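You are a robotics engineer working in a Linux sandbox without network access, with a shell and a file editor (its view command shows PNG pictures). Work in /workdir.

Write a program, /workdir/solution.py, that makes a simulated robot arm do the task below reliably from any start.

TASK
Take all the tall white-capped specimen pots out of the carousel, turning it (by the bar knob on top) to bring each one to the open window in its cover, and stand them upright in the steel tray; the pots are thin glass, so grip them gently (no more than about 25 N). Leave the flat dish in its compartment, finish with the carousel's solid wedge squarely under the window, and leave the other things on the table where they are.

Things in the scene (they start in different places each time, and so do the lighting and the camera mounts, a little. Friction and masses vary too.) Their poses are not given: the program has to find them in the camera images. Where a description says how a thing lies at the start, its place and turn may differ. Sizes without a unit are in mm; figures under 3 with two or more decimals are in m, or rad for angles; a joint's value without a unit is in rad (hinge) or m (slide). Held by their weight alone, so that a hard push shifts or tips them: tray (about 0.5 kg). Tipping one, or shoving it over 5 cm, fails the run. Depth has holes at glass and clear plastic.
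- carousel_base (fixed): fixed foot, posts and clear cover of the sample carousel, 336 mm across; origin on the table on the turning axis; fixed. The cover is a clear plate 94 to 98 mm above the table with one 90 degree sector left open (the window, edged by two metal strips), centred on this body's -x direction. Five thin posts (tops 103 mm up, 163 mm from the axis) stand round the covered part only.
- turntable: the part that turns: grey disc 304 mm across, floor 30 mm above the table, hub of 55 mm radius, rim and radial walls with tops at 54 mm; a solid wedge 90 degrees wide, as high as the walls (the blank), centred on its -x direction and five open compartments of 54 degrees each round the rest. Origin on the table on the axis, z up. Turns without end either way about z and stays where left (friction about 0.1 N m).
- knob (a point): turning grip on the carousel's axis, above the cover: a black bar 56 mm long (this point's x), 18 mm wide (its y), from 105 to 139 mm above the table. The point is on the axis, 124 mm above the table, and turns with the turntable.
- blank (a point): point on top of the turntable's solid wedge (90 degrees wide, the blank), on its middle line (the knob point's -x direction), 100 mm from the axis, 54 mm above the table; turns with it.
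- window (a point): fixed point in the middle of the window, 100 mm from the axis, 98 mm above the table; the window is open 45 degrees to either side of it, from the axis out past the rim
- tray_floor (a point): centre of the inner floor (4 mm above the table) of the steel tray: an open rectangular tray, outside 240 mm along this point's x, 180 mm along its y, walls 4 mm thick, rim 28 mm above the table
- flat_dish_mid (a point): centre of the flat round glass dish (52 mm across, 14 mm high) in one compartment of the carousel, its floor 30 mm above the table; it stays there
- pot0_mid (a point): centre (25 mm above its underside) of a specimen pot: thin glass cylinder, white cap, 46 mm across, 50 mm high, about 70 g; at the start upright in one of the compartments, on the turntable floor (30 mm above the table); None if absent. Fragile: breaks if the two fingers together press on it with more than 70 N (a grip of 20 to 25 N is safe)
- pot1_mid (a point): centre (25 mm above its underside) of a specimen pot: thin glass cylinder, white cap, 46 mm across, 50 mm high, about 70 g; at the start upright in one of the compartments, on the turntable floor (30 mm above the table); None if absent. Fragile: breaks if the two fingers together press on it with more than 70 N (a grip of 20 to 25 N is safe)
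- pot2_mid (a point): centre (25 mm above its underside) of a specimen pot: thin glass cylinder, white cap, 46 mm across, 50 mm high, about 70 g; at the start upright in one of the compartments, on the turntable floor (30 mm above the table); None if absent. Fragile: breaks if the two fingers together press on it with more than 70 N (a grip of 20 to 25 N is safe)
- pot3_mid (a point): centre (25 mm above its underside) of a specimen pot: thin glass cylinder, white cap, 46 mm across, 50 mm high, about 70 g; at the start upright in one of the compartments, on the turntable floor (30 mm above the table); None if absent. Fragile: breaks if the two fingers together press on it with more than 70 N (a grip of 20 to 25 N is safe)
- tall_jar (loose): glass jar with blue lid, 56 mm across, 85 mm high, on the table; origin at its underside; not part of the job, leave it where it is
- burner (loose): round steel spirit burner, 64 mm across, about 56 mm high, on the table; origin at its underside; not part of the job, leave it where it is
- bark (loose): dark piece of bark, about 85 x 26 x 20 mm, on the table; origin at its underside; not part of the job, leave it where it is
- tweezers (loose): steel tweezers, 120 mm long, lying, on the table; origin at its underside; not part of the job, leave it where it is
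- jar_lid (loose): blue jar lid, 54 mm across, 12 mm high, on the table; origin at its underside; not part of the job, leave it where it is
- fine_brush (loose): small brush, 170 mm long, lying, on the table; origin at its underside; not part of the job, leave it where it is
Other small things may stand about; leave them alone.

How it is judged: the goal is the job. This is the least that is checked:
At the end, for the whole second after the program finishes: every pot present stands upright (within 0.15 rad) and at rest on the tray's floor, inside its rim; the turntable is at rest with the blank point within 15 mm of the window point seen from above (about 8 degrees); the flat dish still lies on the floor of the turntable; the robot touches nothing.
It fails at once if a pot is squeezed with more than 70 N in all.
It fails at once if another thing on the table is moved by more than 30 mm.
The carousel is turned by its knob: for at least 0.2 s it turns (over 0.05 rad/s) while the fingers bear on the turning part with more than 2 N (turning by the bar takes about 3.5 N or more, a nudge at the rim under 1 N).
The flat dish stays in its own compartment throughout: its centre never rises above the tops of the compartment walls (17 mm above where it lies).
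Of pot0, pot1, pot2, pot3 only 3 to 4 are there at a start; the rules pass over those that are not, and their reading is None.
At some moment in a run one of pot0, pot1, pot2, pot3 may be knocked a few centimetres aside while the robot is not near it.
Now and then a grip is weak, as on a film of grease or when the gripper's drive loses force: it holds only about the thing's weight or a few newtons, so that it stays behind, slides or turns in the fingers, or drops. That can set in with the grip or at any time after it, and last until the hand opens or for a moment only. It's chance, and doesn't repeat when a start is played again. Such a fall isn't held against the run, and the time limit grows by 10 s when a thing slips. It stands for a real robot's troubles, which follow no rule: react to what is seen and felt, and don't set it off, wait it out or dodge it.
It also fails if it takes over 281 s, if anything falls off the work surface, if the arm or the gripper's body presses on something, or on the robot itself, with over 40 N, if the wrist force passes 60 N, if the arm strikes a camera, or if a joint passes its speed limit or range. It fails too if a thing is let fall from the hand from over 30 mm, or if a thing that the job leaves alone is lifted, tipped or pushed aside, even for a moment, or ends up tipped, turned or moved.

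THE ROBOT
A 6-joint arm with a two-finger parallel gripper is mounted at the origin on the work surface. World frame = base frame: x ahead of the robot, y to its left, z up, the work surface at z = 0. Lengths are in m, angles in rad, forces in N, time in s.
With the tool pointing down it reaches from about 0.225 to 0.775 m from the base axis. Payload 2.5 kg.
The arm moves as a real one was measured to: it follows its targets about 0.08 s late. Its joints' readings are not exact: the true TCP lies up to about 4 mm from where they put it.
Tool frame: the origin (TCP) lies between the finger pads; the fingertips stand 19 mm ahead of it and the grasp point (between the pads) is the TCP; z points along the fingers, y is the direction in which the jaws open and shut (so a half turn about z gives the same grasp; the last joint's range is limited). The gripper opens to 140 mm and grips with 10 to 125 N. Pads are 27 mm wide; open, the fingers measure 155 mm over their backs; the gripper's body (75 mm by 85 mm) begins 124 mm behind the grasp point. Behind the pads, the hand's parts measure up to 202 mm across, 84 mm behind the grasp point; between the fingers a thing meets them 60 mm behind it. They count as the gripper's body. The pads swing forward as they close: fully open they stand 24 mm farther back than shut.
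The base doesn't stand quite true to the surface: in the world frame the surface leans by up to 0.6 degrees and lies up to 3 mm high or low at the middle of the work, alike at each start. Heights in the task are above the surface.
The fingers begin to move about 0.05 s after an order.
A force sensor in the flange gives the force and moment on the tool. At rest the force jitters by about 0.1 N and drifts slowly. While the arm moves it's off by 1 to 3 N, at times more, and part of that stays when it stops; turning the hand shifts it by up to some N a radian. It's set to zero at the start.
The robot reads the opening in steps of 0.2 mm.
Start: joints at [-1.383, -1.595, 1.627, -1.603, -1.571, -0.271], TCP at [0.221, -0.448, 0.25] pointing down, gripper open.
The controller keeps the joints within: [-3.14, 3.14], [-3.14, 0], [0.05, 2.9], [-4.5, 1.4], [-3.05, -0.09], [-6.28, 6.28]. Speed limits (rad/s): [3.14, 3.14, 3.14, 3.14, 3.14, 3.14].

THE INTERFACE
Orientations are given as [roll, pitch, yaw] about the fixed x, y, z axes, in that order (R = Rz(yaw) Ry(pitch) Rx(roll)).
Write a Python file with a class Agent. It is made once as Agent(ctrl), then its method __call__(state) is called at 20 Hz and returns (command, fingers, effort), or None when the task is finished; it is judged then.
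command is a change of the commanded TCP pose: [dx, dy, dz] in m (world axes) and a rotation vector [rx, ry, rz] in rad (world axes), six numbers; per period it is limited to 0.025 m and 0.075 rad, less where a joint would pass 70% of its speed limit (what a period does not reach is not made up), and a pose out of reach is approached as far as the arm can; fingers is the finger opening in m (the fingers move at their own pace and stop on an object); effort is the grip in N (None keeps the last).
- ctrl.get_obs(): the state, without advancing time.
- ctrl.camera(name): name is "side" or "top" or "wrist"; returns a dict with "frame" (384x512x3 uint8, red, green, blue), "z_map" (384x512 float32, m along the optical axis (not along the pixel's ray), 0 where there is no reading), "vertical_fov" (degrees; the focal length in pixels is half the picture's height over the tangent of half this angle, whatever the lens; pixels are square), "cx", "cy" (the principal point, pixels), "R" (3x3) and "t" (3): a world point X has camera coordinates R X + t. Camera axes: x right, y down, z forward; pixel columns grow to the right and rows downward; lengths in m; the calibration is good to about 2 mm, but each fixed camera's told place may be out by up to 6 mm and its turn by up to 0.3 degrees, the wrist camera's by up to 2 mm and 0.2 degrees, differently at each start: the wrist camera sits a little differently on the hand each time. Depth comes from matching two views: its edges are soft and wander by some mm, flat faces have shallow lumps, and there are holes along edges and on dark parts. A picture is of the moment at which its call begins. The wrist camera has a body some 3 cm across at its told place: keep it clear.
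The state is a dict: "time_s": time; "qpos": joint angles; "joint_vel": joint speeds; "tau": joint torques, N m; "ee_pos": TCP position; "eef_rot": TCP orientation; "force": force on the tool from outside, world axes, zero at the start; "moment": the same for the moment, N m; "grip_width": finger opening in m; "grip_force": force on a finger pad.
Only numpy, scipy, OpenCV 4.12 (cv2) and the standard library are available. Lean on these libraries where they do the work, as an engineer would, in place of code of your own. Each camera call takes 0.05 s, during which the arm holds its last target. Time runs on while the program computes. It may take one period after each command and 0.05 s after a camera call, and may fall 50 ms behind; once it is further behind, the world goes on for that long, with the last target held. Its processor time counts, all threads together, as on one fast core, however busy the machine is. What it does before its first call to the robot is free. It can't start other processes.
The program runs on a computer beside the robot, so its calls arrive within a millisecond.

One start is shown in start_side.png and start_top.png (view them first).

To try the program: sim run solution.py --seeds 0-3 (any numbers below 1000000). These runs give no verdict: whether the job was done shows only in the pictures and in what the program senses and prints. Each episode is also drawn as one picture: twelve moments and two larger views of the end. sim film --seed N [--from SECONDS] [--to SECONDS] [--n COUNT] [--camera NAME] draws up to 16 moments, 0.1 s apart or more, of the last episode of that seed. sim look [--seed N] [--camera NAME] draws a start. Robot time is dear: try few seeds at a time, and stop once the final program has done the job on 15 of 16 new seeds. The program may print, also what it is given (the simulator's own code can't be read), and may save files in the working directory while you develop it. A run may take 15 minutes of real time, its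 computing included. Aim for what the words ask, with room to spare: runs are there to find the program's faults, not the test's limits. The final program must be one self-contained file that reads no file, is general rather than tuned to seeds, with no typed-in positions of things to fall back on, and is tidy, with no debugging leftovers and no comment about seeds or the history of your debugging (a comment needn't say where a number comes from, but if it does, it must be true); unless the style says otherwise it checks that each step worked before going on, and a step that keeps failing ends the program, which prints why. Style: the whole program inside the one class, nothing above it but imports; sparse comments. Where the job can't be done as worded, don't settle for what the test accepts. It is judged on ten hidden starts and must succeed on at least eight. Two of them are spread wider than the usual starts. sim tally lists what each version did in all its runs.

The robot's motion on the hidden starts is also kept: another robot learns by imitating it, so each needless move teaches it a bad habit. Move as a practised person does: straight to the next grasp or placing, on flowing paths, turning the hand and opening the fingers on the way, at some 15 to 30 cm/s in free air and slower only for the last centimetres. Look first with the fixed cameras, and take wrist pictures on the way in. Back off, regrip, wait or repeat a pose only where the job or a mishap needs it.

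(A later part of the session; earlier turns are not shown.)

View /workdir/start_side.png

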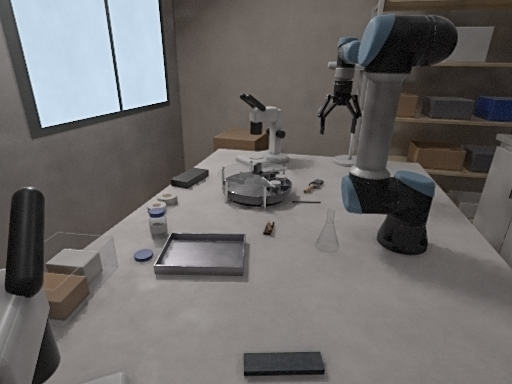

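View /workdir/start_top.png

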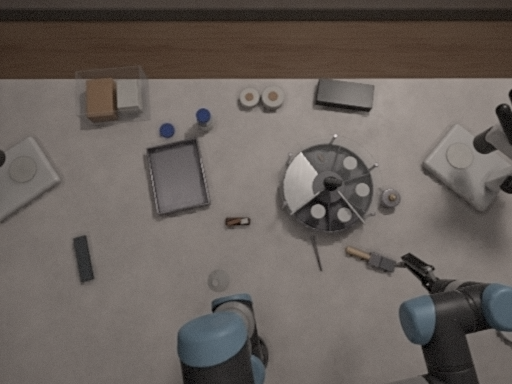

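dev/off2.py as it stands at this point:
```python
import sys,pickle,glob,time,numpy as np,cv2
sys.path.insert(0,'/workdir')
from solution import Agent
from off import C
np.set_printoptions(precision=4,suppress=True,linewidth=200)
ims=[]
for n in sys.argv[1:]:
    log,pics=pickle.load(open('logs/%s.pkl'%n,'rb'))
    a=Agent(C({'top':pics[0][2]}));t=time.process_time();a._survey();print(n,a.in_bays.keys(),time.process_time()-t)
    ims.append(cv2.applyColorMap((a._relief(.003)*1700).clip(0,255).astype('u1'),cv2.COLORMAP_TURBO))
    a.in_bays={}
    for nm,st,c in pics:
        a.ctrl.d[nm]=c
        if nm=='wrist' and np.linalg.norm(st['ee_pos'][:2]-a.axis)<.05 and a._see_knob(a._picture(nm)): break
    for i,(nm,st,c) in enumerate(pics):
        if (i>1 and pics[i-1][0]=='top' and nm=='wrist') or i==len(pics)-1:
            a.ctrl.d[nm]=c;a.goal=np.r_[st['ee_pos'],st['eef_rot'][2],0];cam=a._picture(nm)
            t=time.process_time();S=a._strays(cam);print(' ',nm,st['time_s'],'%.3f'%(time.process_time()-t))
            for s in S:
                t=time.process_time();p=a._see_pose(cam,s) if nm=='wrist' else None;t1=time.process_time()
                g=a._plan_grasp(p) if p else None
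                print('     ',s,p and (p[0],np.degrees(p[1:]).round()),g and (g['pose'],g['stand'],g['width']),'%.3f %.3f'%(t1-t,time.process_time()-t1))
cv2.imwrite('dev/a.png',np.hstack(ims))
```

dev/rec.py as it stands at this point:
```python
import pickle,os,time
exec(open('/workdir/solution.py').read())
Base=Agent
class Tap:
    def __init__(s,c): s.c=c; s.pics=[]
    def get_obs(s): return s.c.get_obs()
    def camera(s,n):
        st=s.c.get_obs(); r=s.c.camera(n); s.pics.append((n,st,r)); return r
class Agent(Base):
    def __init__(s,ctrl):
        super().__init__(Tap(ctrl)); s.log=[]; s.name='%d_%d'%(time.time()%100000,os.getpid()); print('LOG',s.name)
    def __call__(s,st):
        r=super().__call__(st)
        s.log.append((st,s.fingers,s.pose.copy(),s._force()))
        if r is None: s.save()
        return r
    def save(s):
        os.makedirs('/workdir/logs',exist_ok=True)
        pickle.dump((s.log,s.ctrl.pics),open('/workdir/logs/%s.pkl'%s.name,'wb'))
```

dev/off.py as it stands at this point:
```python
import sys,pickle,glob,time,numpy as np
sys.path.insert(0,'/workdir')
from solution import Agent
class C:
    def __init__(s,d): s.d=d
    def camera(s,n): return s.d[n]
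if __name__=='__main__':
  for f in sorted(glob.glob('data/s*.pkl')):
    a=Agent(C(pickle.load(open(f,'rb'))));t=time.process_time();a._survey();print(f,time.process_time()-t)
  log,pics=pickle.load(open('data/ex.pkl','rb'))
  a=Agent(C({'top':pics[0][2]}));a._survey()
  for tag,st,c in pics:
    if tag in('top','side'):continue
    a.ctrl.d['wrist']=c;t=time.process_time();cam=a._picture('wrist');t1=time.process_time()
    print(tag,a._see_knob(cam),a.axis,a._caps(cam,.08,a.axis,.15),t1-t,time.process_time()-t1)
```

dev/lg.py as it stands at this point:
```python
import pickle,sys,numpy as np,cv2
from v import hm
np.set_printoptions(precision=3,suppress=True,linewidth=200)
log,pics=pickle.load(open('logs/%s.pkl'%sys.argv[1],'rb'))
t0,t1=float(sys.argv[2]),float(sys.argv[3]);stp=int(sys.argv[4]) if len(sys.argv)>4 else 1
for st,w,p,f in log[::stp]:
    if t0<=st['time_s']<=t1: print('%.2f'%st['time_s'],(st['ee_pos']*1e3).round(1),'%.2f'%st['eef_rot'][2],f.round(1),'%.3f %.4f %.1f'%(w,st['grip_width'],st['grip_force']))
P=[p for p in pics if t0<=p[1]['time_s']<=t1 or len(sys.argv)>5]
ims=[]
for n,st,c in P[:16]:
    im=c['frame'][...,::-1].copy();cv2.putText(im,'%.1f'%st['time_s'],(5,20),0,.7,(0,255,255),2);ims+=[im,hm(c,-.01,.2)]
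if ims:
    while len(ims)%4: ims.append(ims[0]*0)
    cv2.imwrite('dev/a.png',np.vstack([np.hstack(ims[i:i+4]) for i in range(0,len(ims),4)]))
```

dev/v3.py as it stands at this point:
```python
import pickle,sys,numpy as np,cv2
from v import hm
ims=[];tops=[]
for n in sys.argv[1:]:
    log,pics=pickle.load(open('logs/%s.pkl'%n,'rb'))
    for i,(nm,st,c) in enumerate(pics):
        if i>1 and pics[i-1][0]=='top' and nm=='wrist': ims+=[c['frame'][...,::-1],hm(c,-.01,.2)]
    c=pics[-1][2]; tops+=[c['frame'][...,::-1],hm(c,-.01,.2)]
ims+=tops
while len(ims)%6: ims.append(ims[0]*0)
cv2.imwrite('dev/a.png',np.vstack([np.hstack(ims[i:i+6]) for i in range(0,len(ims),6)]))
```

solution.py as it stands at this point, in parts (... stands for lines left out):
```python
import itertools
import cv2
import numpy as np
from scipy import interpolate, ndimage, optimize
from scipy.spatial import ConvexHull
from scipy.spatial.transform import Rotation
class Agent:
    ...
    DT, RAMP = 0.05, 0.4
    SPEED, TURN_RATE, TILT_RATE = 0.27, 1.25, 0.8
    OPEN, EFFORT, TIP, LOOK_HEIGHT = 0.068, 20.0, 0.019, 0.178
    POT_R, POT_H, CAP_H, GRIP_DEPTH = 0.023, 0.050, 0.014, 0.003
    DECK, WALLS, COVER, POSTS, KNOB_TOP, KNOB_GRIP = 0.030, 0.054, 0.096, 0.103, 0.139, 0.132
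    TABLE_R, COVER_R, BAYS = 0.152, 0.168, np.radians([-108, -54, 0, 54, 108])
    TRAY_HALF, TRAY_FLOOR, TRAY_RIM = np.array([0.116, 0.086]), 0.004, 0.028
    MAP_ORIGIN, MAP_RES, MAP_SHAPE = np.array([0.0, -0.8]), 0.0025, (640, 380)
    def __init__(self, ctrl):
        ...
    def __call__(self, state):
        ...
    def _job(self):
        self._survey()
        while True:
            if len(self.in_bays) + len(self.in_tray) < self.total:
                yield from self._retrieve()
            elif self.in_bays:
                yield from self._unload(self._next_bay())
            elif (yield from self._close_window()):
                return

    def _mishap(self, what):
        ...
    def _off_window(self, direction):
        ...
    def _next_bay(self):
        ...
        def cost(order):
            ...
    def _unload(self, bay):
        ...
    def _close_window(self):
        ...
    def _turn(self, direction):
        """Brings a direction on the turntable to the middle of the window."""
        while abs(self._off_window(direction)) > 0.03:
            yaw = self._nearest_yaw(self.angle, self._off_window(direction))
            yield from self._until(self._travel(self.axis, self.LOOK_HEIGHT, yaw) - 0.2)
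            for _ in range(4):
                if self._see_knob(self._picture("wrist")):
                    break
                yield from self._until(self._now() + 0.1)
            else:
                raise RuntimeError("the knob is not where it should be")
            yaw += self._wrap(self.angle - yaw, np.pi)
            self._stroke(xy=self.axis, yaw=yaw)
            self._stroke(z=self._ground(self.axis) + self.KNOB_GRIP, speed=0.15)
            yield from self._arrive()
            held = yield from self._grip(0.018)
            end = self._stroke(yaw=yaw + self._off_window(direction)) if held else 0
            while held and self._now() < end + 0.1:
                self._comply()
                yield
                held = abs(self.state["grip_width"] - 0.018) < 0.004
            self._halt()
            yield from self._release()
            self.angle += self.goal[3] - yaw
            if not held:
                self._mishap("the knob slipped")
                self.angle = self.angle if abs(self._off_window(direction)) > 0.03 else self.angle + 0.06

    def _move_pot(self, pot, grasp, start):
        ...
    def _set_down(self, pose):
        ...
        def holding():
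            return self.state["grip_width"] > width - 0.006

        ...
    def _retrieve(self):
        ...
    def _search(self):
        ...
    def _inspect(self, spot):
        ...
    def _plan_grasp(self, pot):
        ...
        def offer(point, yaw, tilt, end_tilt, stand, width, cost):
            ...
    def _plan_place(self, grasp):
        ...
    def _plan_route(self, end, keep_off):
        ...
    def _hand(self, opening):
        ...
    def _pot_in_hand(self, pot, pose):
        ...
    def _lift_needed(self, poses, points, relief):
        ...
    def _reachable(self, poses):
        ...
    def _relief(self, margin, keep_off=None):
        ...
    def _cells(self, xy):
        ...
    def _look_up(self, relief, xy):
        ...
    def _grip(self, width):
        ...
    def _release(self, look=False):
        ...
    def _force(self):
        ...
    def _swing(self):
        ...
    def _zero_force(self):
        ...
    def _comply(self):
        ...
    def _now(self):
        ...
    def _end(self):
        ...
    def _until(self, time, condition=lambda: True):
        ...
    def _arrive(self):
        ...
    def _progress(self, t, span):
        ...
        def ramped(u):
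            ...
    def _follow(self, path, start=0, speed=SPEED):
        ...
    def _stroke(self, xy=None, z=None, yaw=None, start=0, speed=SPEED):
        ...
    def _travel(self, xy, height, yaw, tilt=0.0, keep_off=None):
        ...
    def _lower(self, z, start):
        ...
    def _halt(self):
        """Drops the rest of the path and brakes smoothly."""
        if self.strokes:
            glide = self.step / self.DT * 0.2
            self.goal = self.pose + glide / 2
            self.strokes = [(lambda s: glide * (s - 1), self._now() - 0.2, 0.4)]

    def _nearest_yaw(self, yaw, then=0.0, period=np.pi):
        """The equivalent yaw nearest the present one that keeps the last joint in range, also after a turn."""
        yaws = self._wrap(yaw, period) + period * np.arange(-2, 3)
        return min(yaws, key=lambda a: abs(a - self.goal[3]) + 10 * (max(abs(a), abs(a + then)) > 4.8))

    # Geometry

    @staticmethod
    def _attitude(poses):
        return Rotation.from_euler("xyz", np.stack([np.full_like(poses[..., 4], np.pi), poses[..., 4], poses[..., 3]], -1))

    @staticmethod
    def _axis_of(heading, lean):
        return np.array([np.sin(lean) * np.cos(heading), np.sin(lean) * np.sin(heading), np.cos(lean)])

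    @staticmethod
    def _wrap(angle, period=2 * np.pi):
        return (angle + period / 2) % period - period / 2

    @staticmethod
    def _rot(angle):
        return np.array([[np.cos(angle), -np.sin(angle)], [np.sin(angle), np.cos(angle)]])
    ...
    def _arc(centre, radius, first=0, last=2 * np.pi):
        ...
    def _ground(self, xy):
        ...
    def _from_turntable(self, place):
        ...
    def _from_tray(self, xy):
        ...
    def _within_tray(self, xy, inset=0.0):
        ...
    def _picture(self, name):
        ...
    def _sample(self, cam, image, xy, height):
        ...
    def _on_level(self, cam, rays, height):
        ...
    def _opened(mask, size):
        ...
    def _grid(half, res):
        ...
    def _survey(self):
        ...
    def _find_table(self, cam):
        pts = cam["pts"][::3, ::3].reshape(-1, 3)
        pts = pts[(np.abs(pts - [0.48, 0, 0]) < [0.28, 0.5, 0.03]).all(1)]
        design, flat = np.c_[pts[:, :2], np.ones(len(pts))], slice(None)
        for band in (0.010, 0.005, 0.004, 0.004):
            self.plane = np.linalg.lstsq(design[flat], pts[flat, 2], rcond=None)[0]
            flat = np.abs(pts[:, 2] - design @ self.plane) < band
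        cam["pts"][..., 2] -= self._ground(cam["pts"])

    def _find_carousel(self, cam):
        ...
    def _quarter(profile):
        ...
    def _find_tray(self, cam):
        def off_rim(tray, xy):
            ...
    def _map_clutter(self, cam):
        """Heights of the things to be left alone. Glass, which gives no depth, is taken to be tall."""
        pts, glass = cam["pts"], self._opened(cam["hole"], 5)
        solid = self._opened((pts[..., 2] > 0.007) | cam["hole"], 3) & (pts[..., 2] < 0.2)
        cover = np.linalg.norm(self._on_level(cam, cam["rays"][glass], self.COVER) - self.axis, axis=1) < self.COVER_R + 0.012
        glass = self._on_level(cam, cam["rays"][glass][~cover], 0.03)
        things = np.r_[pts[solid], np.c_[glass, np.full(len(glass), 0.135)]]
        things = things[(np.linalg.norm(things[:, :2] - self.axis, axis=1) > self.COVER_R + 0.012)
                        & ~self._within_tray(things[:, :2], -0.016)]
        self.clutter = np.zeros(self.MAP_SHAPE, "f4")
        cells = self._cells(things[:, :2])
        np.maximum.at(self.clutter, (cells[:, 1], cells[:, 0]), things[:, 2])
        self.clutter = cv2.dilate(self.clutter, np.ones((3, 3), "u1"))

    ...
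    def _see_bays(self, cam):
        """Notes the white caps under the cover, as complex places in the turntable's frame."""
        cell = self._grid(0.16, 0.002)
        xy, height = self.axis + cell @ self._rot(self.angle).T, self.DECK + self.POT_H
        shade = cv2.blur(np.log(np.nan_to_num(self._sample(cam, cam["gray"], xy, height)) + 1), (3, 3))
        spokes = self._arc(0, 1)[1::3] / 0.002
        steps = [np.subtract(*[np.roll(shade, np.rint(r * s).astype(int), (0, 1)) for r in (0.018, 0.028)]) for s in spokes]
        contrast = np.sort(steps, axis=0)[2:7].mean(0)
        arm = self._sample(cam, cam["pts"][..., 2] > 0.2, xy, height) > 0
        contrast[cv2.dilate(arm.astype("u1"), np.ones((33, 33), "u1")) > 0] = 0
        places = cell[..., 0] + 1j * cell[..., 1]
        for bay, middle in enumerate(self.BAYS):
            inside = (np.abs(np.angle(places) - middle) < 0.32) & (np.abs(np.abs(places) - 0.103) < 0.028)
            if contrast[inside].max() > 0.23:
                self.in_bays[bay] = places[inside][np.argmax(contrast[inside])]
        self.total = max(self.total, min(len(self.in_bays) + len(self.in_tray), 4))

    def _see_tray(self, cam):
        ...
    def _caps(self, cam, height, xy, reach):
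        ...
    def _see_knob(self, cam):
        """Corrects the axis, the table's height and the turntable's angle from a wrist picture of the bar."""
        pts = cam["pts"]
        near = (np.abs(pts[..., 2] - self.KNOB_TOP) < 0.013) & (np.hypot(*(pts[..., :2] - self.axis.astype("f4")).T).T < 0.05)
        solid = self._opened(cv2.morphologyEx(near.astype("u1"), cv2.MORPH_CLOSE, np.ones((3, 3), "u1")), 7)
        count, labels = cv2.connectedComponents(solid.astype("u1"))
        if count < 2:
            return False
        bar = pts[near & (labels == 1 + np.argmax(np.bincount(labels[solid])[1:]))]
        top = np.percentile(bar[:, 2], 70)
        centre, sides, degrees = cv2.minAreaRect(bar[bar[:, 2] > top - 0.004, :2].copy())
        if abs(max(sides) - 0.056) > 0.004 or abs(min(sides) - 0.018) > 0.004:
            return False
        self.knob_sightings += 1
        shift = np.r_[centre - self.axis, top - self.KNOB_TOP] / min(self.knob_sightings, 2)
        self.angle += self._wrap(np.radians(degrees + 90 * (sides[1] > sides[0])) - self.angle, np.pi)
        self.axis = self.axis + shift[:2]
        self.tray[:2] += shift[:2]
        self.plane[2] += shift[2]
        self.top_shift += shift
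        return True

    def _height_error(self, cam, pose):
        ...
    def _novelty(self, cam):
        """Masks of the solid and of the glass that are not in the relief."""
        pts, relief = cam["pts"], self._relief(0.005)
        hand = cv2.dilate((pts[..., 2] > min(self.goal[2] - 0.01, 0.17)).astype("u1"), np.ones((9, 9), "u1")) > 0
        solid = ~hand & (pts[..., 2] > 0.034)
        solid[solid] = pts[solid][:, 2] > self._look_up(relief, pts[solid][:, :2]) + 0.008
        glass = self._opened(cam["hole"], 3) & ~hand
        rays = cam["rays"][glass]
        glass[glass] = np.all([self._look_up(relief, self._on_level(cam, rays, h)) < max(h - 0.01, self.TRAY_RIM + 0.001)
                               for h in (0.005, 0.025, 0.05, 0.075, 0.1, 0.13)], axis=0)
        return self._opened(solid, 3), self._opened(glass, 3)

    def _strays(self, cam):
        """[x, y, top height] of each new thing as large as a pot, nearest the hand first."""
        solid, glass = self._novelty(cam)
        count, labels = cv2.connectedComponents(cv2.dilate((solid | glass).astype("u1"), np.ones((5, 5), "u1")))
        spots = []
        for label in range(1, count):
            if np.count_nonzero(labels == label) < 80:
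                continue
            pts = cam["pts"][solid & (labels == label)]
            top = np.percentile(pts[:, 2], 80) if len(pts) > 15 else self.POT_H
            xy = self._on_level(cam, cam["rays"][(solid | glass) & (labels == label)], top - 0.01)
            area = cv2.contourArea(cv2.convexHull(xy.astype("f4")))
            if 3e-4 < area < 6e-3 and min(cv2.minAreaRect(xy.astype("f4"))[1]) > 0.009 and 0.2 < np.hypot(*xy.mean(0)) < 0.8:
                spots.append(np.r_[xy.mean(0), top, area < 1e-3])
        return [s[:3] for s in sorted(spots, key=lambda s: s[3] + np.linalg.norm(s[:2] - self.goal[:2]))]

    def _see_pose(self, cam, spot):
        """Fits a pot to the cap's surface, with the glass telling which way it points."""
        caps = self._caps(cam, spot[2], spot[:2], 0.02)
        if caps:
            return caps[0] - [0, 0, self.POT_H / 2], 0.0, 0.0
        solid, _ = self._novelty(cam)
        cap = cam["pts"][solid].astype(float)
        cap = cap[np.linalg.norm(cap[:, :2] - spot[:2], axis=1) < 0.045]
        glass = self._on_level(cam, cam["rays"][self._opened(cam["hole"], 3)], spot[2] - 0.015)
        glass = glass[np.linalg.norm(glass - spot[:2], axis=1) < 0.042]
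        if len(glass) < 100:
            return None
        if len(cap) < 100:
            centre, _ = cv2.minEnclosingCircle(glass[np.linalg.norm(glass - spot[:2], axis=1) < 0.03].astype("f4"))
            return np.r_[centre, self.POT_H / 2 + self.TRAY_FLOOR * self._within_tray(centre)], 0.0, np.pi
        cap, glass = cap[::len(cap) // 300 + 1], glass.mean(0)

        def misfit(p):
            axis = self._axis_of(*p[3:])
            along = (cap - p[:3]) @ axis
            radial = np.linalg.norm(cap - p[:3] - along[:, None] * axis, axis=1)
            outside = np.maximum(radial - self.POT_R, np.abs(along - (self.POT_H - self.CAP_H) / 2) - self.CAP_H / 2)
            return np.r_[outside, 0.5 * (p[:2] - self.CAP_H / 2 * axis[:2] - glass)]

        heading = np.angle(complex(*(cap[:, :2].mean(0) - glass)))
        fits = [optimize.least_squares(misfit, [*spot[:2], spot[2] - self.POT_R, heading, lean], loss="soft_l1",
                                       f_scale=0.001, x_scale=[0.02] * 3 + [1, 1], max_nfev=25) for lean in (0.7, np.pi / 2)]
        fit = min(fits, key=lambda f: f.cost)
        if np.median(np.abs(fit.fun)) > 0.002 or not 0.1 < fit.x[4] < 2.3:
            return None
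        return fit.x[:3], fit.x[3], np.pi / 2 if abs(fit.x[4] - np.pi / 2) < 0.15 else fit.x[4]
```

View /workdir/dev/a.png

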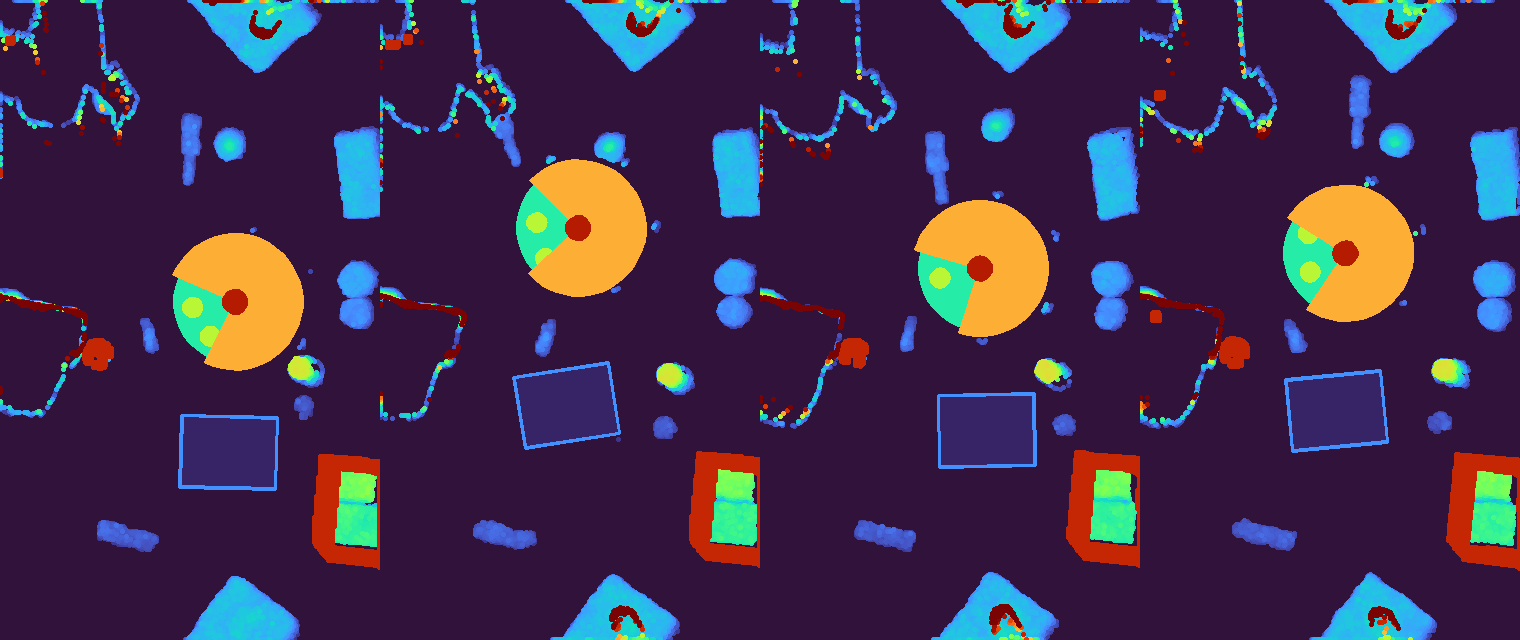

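```bash
cd /workdir; cat > dev/ed.py <<'E'
def sub(*pairs):
    s=open('/workdir/solution.py').read()
    for a,b in pairs:
        assert s.count(a)==1,(s.count(a),a)
        s=s.replace(a,b)
    open('/workdir/solution.py','w').write(s)
E
cat > dev/e1.py <<'E'
from ed import sub
sub(('''        pts, glass = cam["pts"], self._opened(cam["hole"], 5)
        solid = self._opened((pts[..., 2] > 0.007) | cam["hole"], 3) & (pts[..., 2] < 0.2)
''','''        pts = cam["pts"]
        arm = self._widened(pts[..., 2] > 0.17, 11)
        glass = self._opened(cam["hole"] & ~arm, 5)
        solid = self._opened((pts[..., 2] > 0.007) | cam["hole"], 3) & ~cam["hole"] & ~arm
'''),
('''    @staticmethod
    def _grid(''','''    @staticmethod
    def _widened(mask, size):
        return cv2.dilate(mask.astype("u1"), np.ones((size, size), "u1")) > 0

    @staticmethod
    def _grid('''),
('''        arm = self._sample(cam, cam["pts"][..., 2] > 0.2, xy, height) > 0
        contrast[cv2.dilate(arm.astype("u1"), np.ones((33, 33), "u1")) > 0] = 0
''','''        contrast[self._widened(self._sample(cam, cam["pts"][..., 2] > 0.2, xy, height) > 0, 33)] = 0
'''),
('''cv2.dilate((pts[..., 2] > min(self.goal[2] - 0.01, 0.17)).astype("u1"), np.ones((9, 9), "u1")) > 0''','''self._widened(pts[..., 2] > min(self.goal[2] - 0.01, 0.17), 9)'''),
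('''        glass = self._opened(cam["hole"], 3) & ~hand
''','''        glass = cam["hole"] & ~hand
'''),
('''        return self._opened(solid, 3), self._opened(glass, 3)
''','''        broad = self._opened(solid | glass, 3)
        return solid & broad, glass & broad
'''),
('cv2.dilate((solid | glass).astype("u1"), np.ones((5, 5), "u1"))','self._widened(solid | glass, 5).astype("u1")'),
('''        if len(cap) < 100:
            centre, _ = cv2.minEnclosingCircle(glass[np.linalg.norm(glass - spot[:2], axis=1) < 0.03].astype("f4"))
            return''','''        centre, radius = cv2.minEnclosingCircle(glass.astype("f4"))
        if len(cap) < 100 or np.linalg.norm(cap[:, :2].mean(0) - centre) < 0.012 and np.linalg.norm(glass.mean(0) - centre) < 0.007:
            return'''),
('''        while abs(self._off_window(direction)) > 0.03:
''','''        while True:
'''),
('''            yaw += self._wrap(self.angle - yaw, np.pi)
''','''            if abs(self._off_window(direction)) < 0.03:
                return
            yaw += self._wrap(self.angle - yaw, np.pi)
'''),
('''            if not held:
                self._mishap("the knob slipped")
                self.angle = self.angle if abs(self._off_window(direction)) > 0.03 else self.angle + 0.06
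''','''            if held:
                return
            self._mishap("the knob slipped")
'''),
('''            return self.state["grip_width"] > width - 0.006
''','''            return self.state["grip_width"] > width - (0.006 if self.state["grip_force"] > 0.1 else 0.0005)
'''),
('''            glide = self.step / self.DT * 0.2
''','''            glide = self.step / self.DT * 0.2
            if glide[2] < 0:
                glide[2] = 0
'''),
('''            self.strokes = [(lambda''','''            self.goal[2] = max(self.goal[2], self.state["ee_pos"][2])
            self.strokes = [(lambda'''),
)
E
python3 dev/e1.py; python3 dev/off2.py 15602_6042 15602_6044 | cut -c1-150;  sim run dev/rec.py --seeds 8-11
```

```text
15602_6042 dict_keys([0, 1, 2, 3]) 0.1263880530000001
  wrist 7.7 0.045
      [ 0.3981 -0.1631  0.0805] None None 0.100 0.000
      [ 0.3876 -0.2615  0.075 ] (array([ 0.3765, -0.2477,  0.0513]), array([-54.,  90.])) (array([ 0.3765, -0.2477,  0.064 ,  0.6231,  0.    ]), False
  wrist 18.9 0.032
      [ 0.4281 -0.015   0.0467] (array([ 0.4247, -0.0172,  0.0165]), array([20., 59.])) None 0.064 0.004
      [ 0.4502 -0.0292  0.05  ] (array([ 0.4288, -0.0165,  0.015 ]), array([217.,  33.])) None 0.095 0.004
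  wrist 30.35 0.011
      [ 0.4577 -0.0071  0.0478] (array([ 0.4578, -0.0072,  0.025 ]), array([  0., 180.])) (array([ 0.4578, -0.0072,  0.027 , -0.6981, -0.7854]), False
  wrist 40.3 0.012
      [0.4545 0.0747 0.0482] (array([0.4537, 0.0735, 0.025 ]), array([  0., 180.])) (array([ 0.4537,  0.0735,  0.0273, -0.3491, -0.7854]), False, 0.04
      [0.5011 0.2789 0.05  ] (array([0.4856, 0.2711, 0.0271]), array([68., 90.])) (array([0.4887, 0.2785, 0.0353, 1.1798, 0.5854]), True, 0.046) 0.051
      [0.4465 0.002  0.05  ] (array([ 0.4421, -0.0073,  0.025 ]), array([  0., 180.])) (array([ 0.4421, -0.0073,  0.0269, -0.6981, -0.7854]), False, 0
  top 46.6 0.021
      [0.4843 0.2719 0.0504] None None 0.000 0.000
15602_6044 dict_keys([1, 2, 3, 4]) 0.1454187400000002
  wrist 10.7 0.045
      [ 0.4419 -0.1086  0.076 ] (array([ 0.4591, -0.1029,  0.0519]), array([-177.,   90.])) None 0.110 0.007
  wrist 20.3 0.030
      [0.5982 0.1568 0.0444] (array([0.5987, 0.1583, 0.0226]), array([95., 90.])) (array([0.5987, 0.1583, 0.0429, 0.083 , 0.    ]), False, 0.05) 0.062
  wrist 29.95 0.020
      [0.4828 0.1589 0.0506] None None 0.069 0.000
      [0.6698 0.1586 0.0448] (array([0.6714, 0.1577, 0.0233]), array([89., 90.])) (array([ 0.6714,  0.1577,  0.0439, -0.0209,  0.    ]), False, 0.05) 
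  wrist 39.55 0.014
      [0.4923 0.3193 0.0491] (array([0.4913, 0.3193, 0.027 ]), array([95., 90.])) (array([0.4913, 0.3193, 0.042 , 3.2287, 0.    ]), False, 0.05) 0.045
      [0.4752 0.1572 0.0517] (array([0.4756, 0.1559, 0.0261]), array([0., 0.])) (array([0.4756, 0.1559, 0.0439, 3.0029, 0.    ]), True, 0.046) 0.002 0
      [0.6513 0.1564 0.05  ] (array([0.6531, 0.1578, 0.025 ]), array([  0., 180.])) (array([0.6531, 0.1578, 0.0275, 3.1416, 0.7854]), False, 0.046) 0.
  top 45.1 0.018
      [0.4743 0.1541 0.0501] None None 0.000 0.000
      [0.6682 0.1556 0.0437] None None 0.000 0.000
      [0.4729 0.3175 0.0473] None None 0.000 0.000
seed 8: ran (38.05 s)
  peaks (forces smoothed over 0.04 s; joint_speed as a share of its limit): {'wrist_N': 16.11, 'joint_speed': 0.54}
  printed:
    LOG 16248_13656
    Done: 3 pots in the tray, blank -0.0 deg off
seed 9: ran (51.8 s)
  peaks (forces smoothed over 0.04 s; joint_speed as a share of its limit): {'wrist_N': 10.87, 'joint_speed': 0.5}
  printed:
    LOG 16248_13661
    Done: 4 pots in the tray, blank -0.3 deg off
seed 10: ran (45.7 s)
  peaks (forces smoothed over 0.04 s; joint_speed as a share of its limit): {'wrist_N': 14.77, 'joint_speed': 0.41}
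  printed:
    LOG 16248_13660
    Done: 4 pots in the tray, blank -0.0 deg off
seed 11: ran (35.45 s)
  peaks (forces smoothed over 0.04 s; joint_speed as a share of its limit): {'wrist_N': 11.5, 'joint_speed': 0.44}
  printed:
    LOG 16247_13659
    Done: 3 pots in the tray, blank -1.0 deg off
seed 8 drawn, picture: /workdir/pics/film_20_8.png
seed 9 drawn, picture: /workdir/pics/film_20_9.png
seed 10 drawn, picture: /workdir/pics/film_20_10.png
seed 11 drawn, picture: /workdir/pics/film_20_11.png
4 run
```

```bash
cd /workdir; cat > dev/tr.py <<'E'
import pickle,sys,numpy as np,cv2
rows=[]
for n in sys.argv[1:]:
    log,pics=pickle.load(open('logs/%s.pkl'%n,'rb'))
    t=np.array([l[0]['time_s'] for l in log]);P=np.array([l[0]['ee_pos'] for l in log]);Y=np.array([l[2][3] for l in log]);F=np.array([np.linalg.norm(l[3]) for l in log]);G=np.array([l[0]['grip_force'] for l in log])
    v=np.r_[0,np.linalg.norm(np.diff(P,axis=0),axis=1)/np.diff(t)]
    im=np.full((384,1500,3),255,'u1');sx=1500/t[-1]
    for y,c in((v*1000,(0,0,255)),(P[:,2]*1000,(255,0,0)),(Y*30+280,(0,150,0)),(F*4,(0,0,0)),(G*2,(200,0,200))):
        cv2.polylines(im,[np.c_[t*sx,380-y].astype('i4')],False,c,1,cv2.LINE_AA)
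    for k in range(0,int(t[-1]),5): cv2.putText(im,str(k),(int(k*sx),12),0,.4,(0,0,0))
    c=pics[0][2];f=192/np.tan(np.radians(c['vertical_fov'])/2);Q=(P*[1,1,0]+[0,0,.07])@np.array(c['R']).T+c['t']
    top=cv2.resize([p for p in pics if p[0]=='top'][-1][2]['frame'][40:296,80:421,::-1],(512,384))
    uv=(np.c_[Q[:,0]/Q[:,2]*f+c['cx']-80,Q[:,1]/Q[:,2]*f+c['cy']-40]*1.5).astype('i4')
    for i in range(1,len(uv)): cv2.line(top,tuple(uv[i-1].tolist()),tuple(uv[i].tolist()),(0,0,255) if G[i]>5 else (0,255,0),1)
    rows.append(np.hstack([top,im]))
    d=np.diff(t);print(n,'gaps',[(round(t[i],1),round(d[i],2)) for i in np.where(d>.11)[0]], 'maxF %.1f maxG %.1f'%(F.max(),G.max()))
cv2.imwrite('dev/a.png',np.vstack(rows))
E
python3 dev/tr.py 16248_13656 16248_13661 16248_13660 16247_13659
```

View /workdir/dev/a.png

View /workdir/pics/film_20_9.png

```text
16248_13656 gaps [] maxF 19.2 maxG 21.3
16248_13661 gaps [] maxF 11.5 maxG 21.8
16248_13660 gaps [] maxF 14.8 maxG 25.0
16247_13659 gaps [] maxF 11.9 maxG 24.1
```

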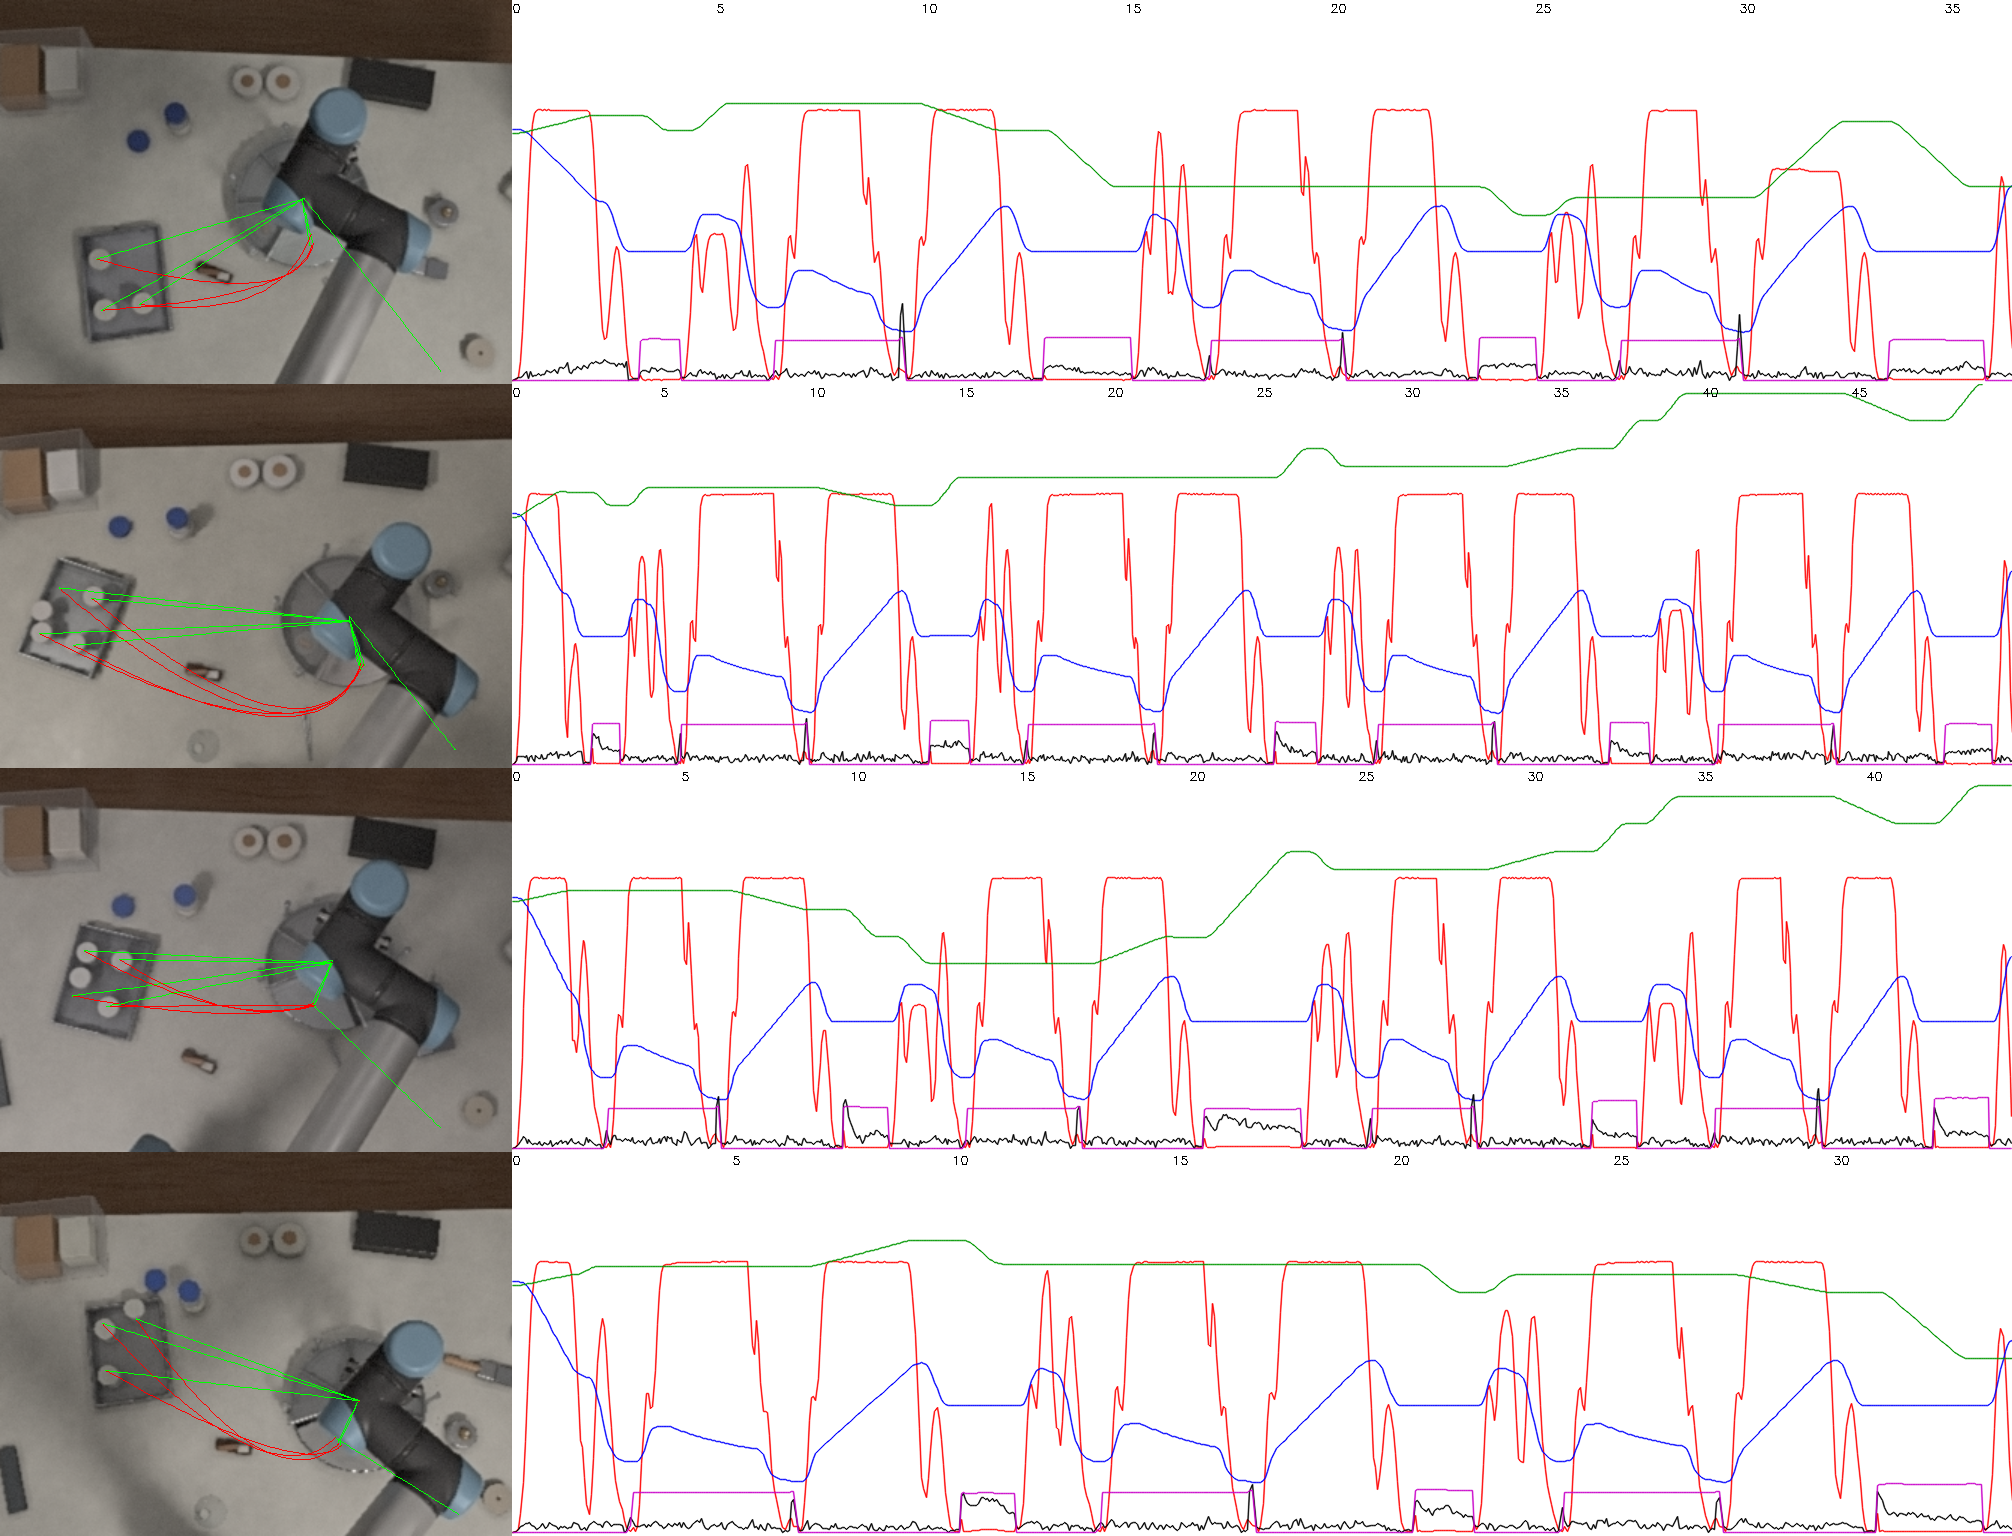

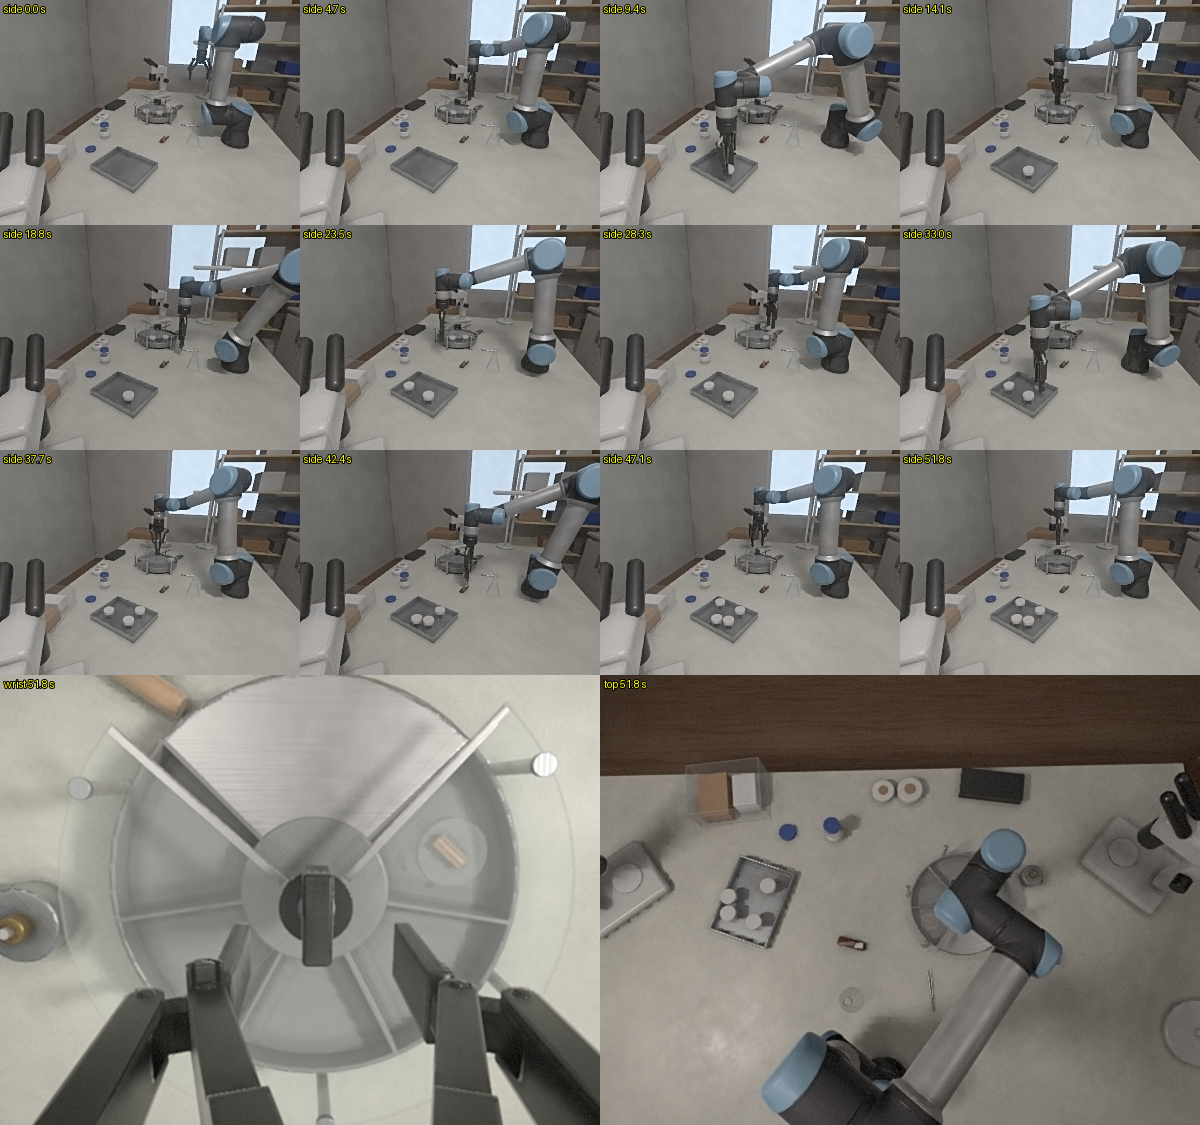

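```bash
cd /workdir; cat > dev/off3.py <<'E'
import sys,pickle,numpy as np
sys.path.insert(0,'/workdir')
from solution import Agent
from off import C
np.set_printoptions(precision=0,suppress=True,linewidth=200)
for n in sys.argv[1:]:
    log,pics=pickle.load(open('logs/%s.pkl'%n,'rb'))
    a=Agent(C({'top':pics[0][2]}));a._survey();print(n)
    for nm,st,c in pics:
        if nm!='top':continue
        a.ctrl.d[nm]=c;cam=a._picture(nm);a._see_tray(cam)
        print('  %.1f'%st['time_s'],st['ee_pos']*1e3,sorted([((p-a.tray[:2])@a._rot(a.tray[2])*1e3).round().tolist() for p in a.in_tray]))
E
python3 dev/off3.py 16248_13661 16248_13660 16247_13659; python3 dev/lg.py 16248_13656 9.0 10.6
```

```text
16248_13661
  0.0 [ 221. -448.  250.] []
  2.5 [ 502. -244.  128.] []
  5.5 [ 406. -262.   72.] []
  9.9 [493. 441.  52.] []
  13.8 [ 502. -243.  128.] [[63.0, -38.0]]
  17.2 [ 405. -267.   72.] [[61.0, -38.0]]
  21.6 [596. 403.  53.] [[60.0, -42.0]]
  25.4 [ 502. -243.  128.] [[-51.0, -37.0], [61.0, -37.0]]
  28.9 [ 408. -261.   72.] [[-51.0, -38.0], [62.0, -38.0]]
  33.0 [466. 366.  51.] [[-51.0, -35.0], [62.0, -38.0]]
  36.6 [ 502. -243.  128.] [[-51.0, -38.0], [58.0, 43.0], [60.0, -38.0]]
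  40.4 [ 395. -260.   72.] [[-46.0, -39.0], [59.0, 42.0], [60.0, -37.0]]
  44.4 [569. 328.  52.] [[-46.0, -39.0], [60.0, -37.0], [60.0, 45.0]]
  47.9 [ 502. -242.  128.] [[-53.0, 40.0], [55.0, -38.0], [59.0, 41.0]]
  50.5 [ 502. -242.  194.] [[-53.0, 40.0], [16.0, -58.0], [54.0, -37.0], [57.0, 41.0]]
16248_13660
  0.0 [ 221. -448.  250.] []
  2.7 [ 476. -174.   70.] []
  6.1 [487. 357.  48.] []
  9.6 [ 575. -213.  126.] [[49.0, -40.0]]
  13.3 [ 480. -177.   71.] [[50.0, -43.0]]
  16.8 [589. 338.  49.] [[50.0, -38.0]]
  20.2 [ 575. -214.  126.] [[-51.0, -43.0], [9.0, -42.0]]
  25.2 [ 479. -176.   71.] [[-52.0, -42.0], [8.0, -42.0]]
  28.4 [465. 281.  48.] [[-52.0, -44.0], [8.0, -42.0]]
  31.6 [ 573. -214.  126.] [[-51.0, -42.0], [9.0, -41.0], [61.0, 38.0]]
  35.4 [ 482. -174.   70.] [[-52.0, -42.0], [10.0, -43.0], [61.0, 38.0]]
  38.6 [571. 259.  48.] [[-52.0, -42.0], [10.0, -43.0], [61.0, 38.0]]
  41.8 [ 573. -215.  126.] [[-52.0, 39.0], [-51.0, -43.0], [6.0, -43.0], [56.0, 37.0]]
  44.4 [ 574. -215.  192.] [[-52.0, -42.0], [-49.0, 39.0], [9.0, -42.0], [62.0, 37.0]]
16247_13659
  0.0 [ 221. -448.  250.] []
  2.6 [ 387. -195.   71.] []
  6.4 [650. 329.  50.] []
  9.9 [ 465. -248.  126.] [[47.0, 36.0]]
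  13.2 [ 368. -206.   71.] [[48.0, 38.0]]
  16.8 [540. 316.  50.] [[48.0, 38.0]]
  20.2 [ 465. -248.  126.] [[-59.0, 39.0], [48.0, 37.0]]
  23.8 [ 372. -200.   71.] [[-60.0, 42.0], [47.0, 39.0]]
  27.4 [659. 252.  50.] [[-61.0, 42.0], [47.0, 39.0]]
  30.8 [ 465. -247.  126.] [[-60.0, 39.0], [47.0, 39.0], [87.0, -34.0]]
  34.1 [ 467. -247.  192.] [[-59.0, 42.0], [48.0, 39.0], [88.0, -30.0]]
9.00 [331.4 270.6  61.9] -0.11 [ 0.3 -0.  -1.4] 0.026 0.0446 19.9
9.05 [331.3 270.6  58.1] -0.11 [ 0.   0.6 -1.4] 0.026 0.0446 19.9
9.10 [331.3 270.6  55.5] -0.11 [ 0.1 -0.1 -0.6] 0.026 0.0446 19.9
9.15 [331.4 270.7  53.6] -0.11 [ 0.3  0.5 -0.6] 0.026 0.0446 19.9
9.20 [331.5 270.7  52.2] -0.11 [-0.5  0.4 -0.8] 0.026 0.0446 19.9
9.25 [331.4 270.7  51.2] -0.11 [-0.9  0.9 -0.8] 0.026 0.0446 19.9
9.30 [331.5 270.7  50.8] -0.11 [0. 0. 0.] 0.026 0.0446 19.9
9.35 [331.5 270.7  50.6] -0.11 [-0.1  0.2  0.1] 0.026 0.0446 19.9
9.40 [331.5 270.7  50.2] -0.11 [ 0.4 -0.3  0.2] 0.026 0.0446 19.9
9.45 [331.5 270.7  49.5] -0.11 [-0.5 -0.1  0.1] 0.026 0.0446 19.9
9.50 [331.7 270.8  49. ] -0.11 [-3.9 -0.5 15.7] 0.068 0.0446 21.0
9.55 [332.1 270.9  49. ] -0.11 [-4.1 -0.6 18.8] 0.068 0.0449 21.3
9.65 [331.6 270.7  48.5] -0.11 [-0.3  0.2  0.6] 0.068 0.0662 0.0
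9.70 [331.6 270.7  48.6] -0.11 [-0.2 -0.1  0.2] 0.068 0.0679 0.0
9.75 [331.5 270.7  48.9] -0.11 [ 0.4 -0.2 -0.1] 0.068 0.0681 0.0
9.80 [331.4 270.6  50.3] -0.11 [ 0.4 -0.6  0. ] 0.068 0.0681 0.0
9.85 [331.3 270.6  53.8] -0.11 [ 0.2 -0.3 -1. ] 0.068 0.0681 0.0
9.90 [331.4 270.5  59.4] -0.11 [ 0.7 -0.8 -0.2] 0.068 0.0681 0.0
9.95 [331.7 270.1  66.3] -0.11 [0.5 0.5 1.2] 0.068 0.0681 0.0
10.00 [332.7 268.9  73.3] -0.11 [-0.4  0.   0.6] 0.068 0.0681 0.0
10.05 [334.6 266.1  79.1] -0.12 [-0.4  1.1  1.2] 0.068 0.0681 0.0
10.10 [337.5 261.3  83.3] -0.13 [-0.8  1.3  1.3] 0.068 0.0681 0.0
10.15 [341.6 254.4  86.1] -0.14 [-0.4  0.9  0.8] 0.068 0.0681 0.0
10.20 [346.9 245.5  88.5] -0.16 [0.1 0.6 0.7] 0.068 0.0681 0.0
10.25 [353.  235.2  90.8] -0.18 [1.5 0.8 1.8] 0.068 0.0681 0.0
10.30 [359.6 224.2  93.2] -0.21 [0.5 1.  1.2] 0.068 0.0681 0.0
10.35 [366.4 212.9  95.6] -0.23 [1.  0.2 0.2] 0.068 0.0681 0.0
10.40 [373.2 201.5  98.1] -0.25 [-0.1  1.7  0.9] 0.068 0.0681 0.0
10.45 [380.  190.1 100.6] -0.28 [ 0.2 -0.4  0.4] 0.068 0.0681 0.0
10.50 [386.9 178.7 103.1] -0.30 [-1.2  0.3 -0.1] 0.068 0.0681 0.0
10.55 [393.7 167.3 105.5] -0.33 [-0.3  0.2 -0.1] 0.068 0.0681 0.0
10.60 [400.5 155.9 107.9] -0.35 [1.2 0.7 1. ] 0.068 0.0681 0.0
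```

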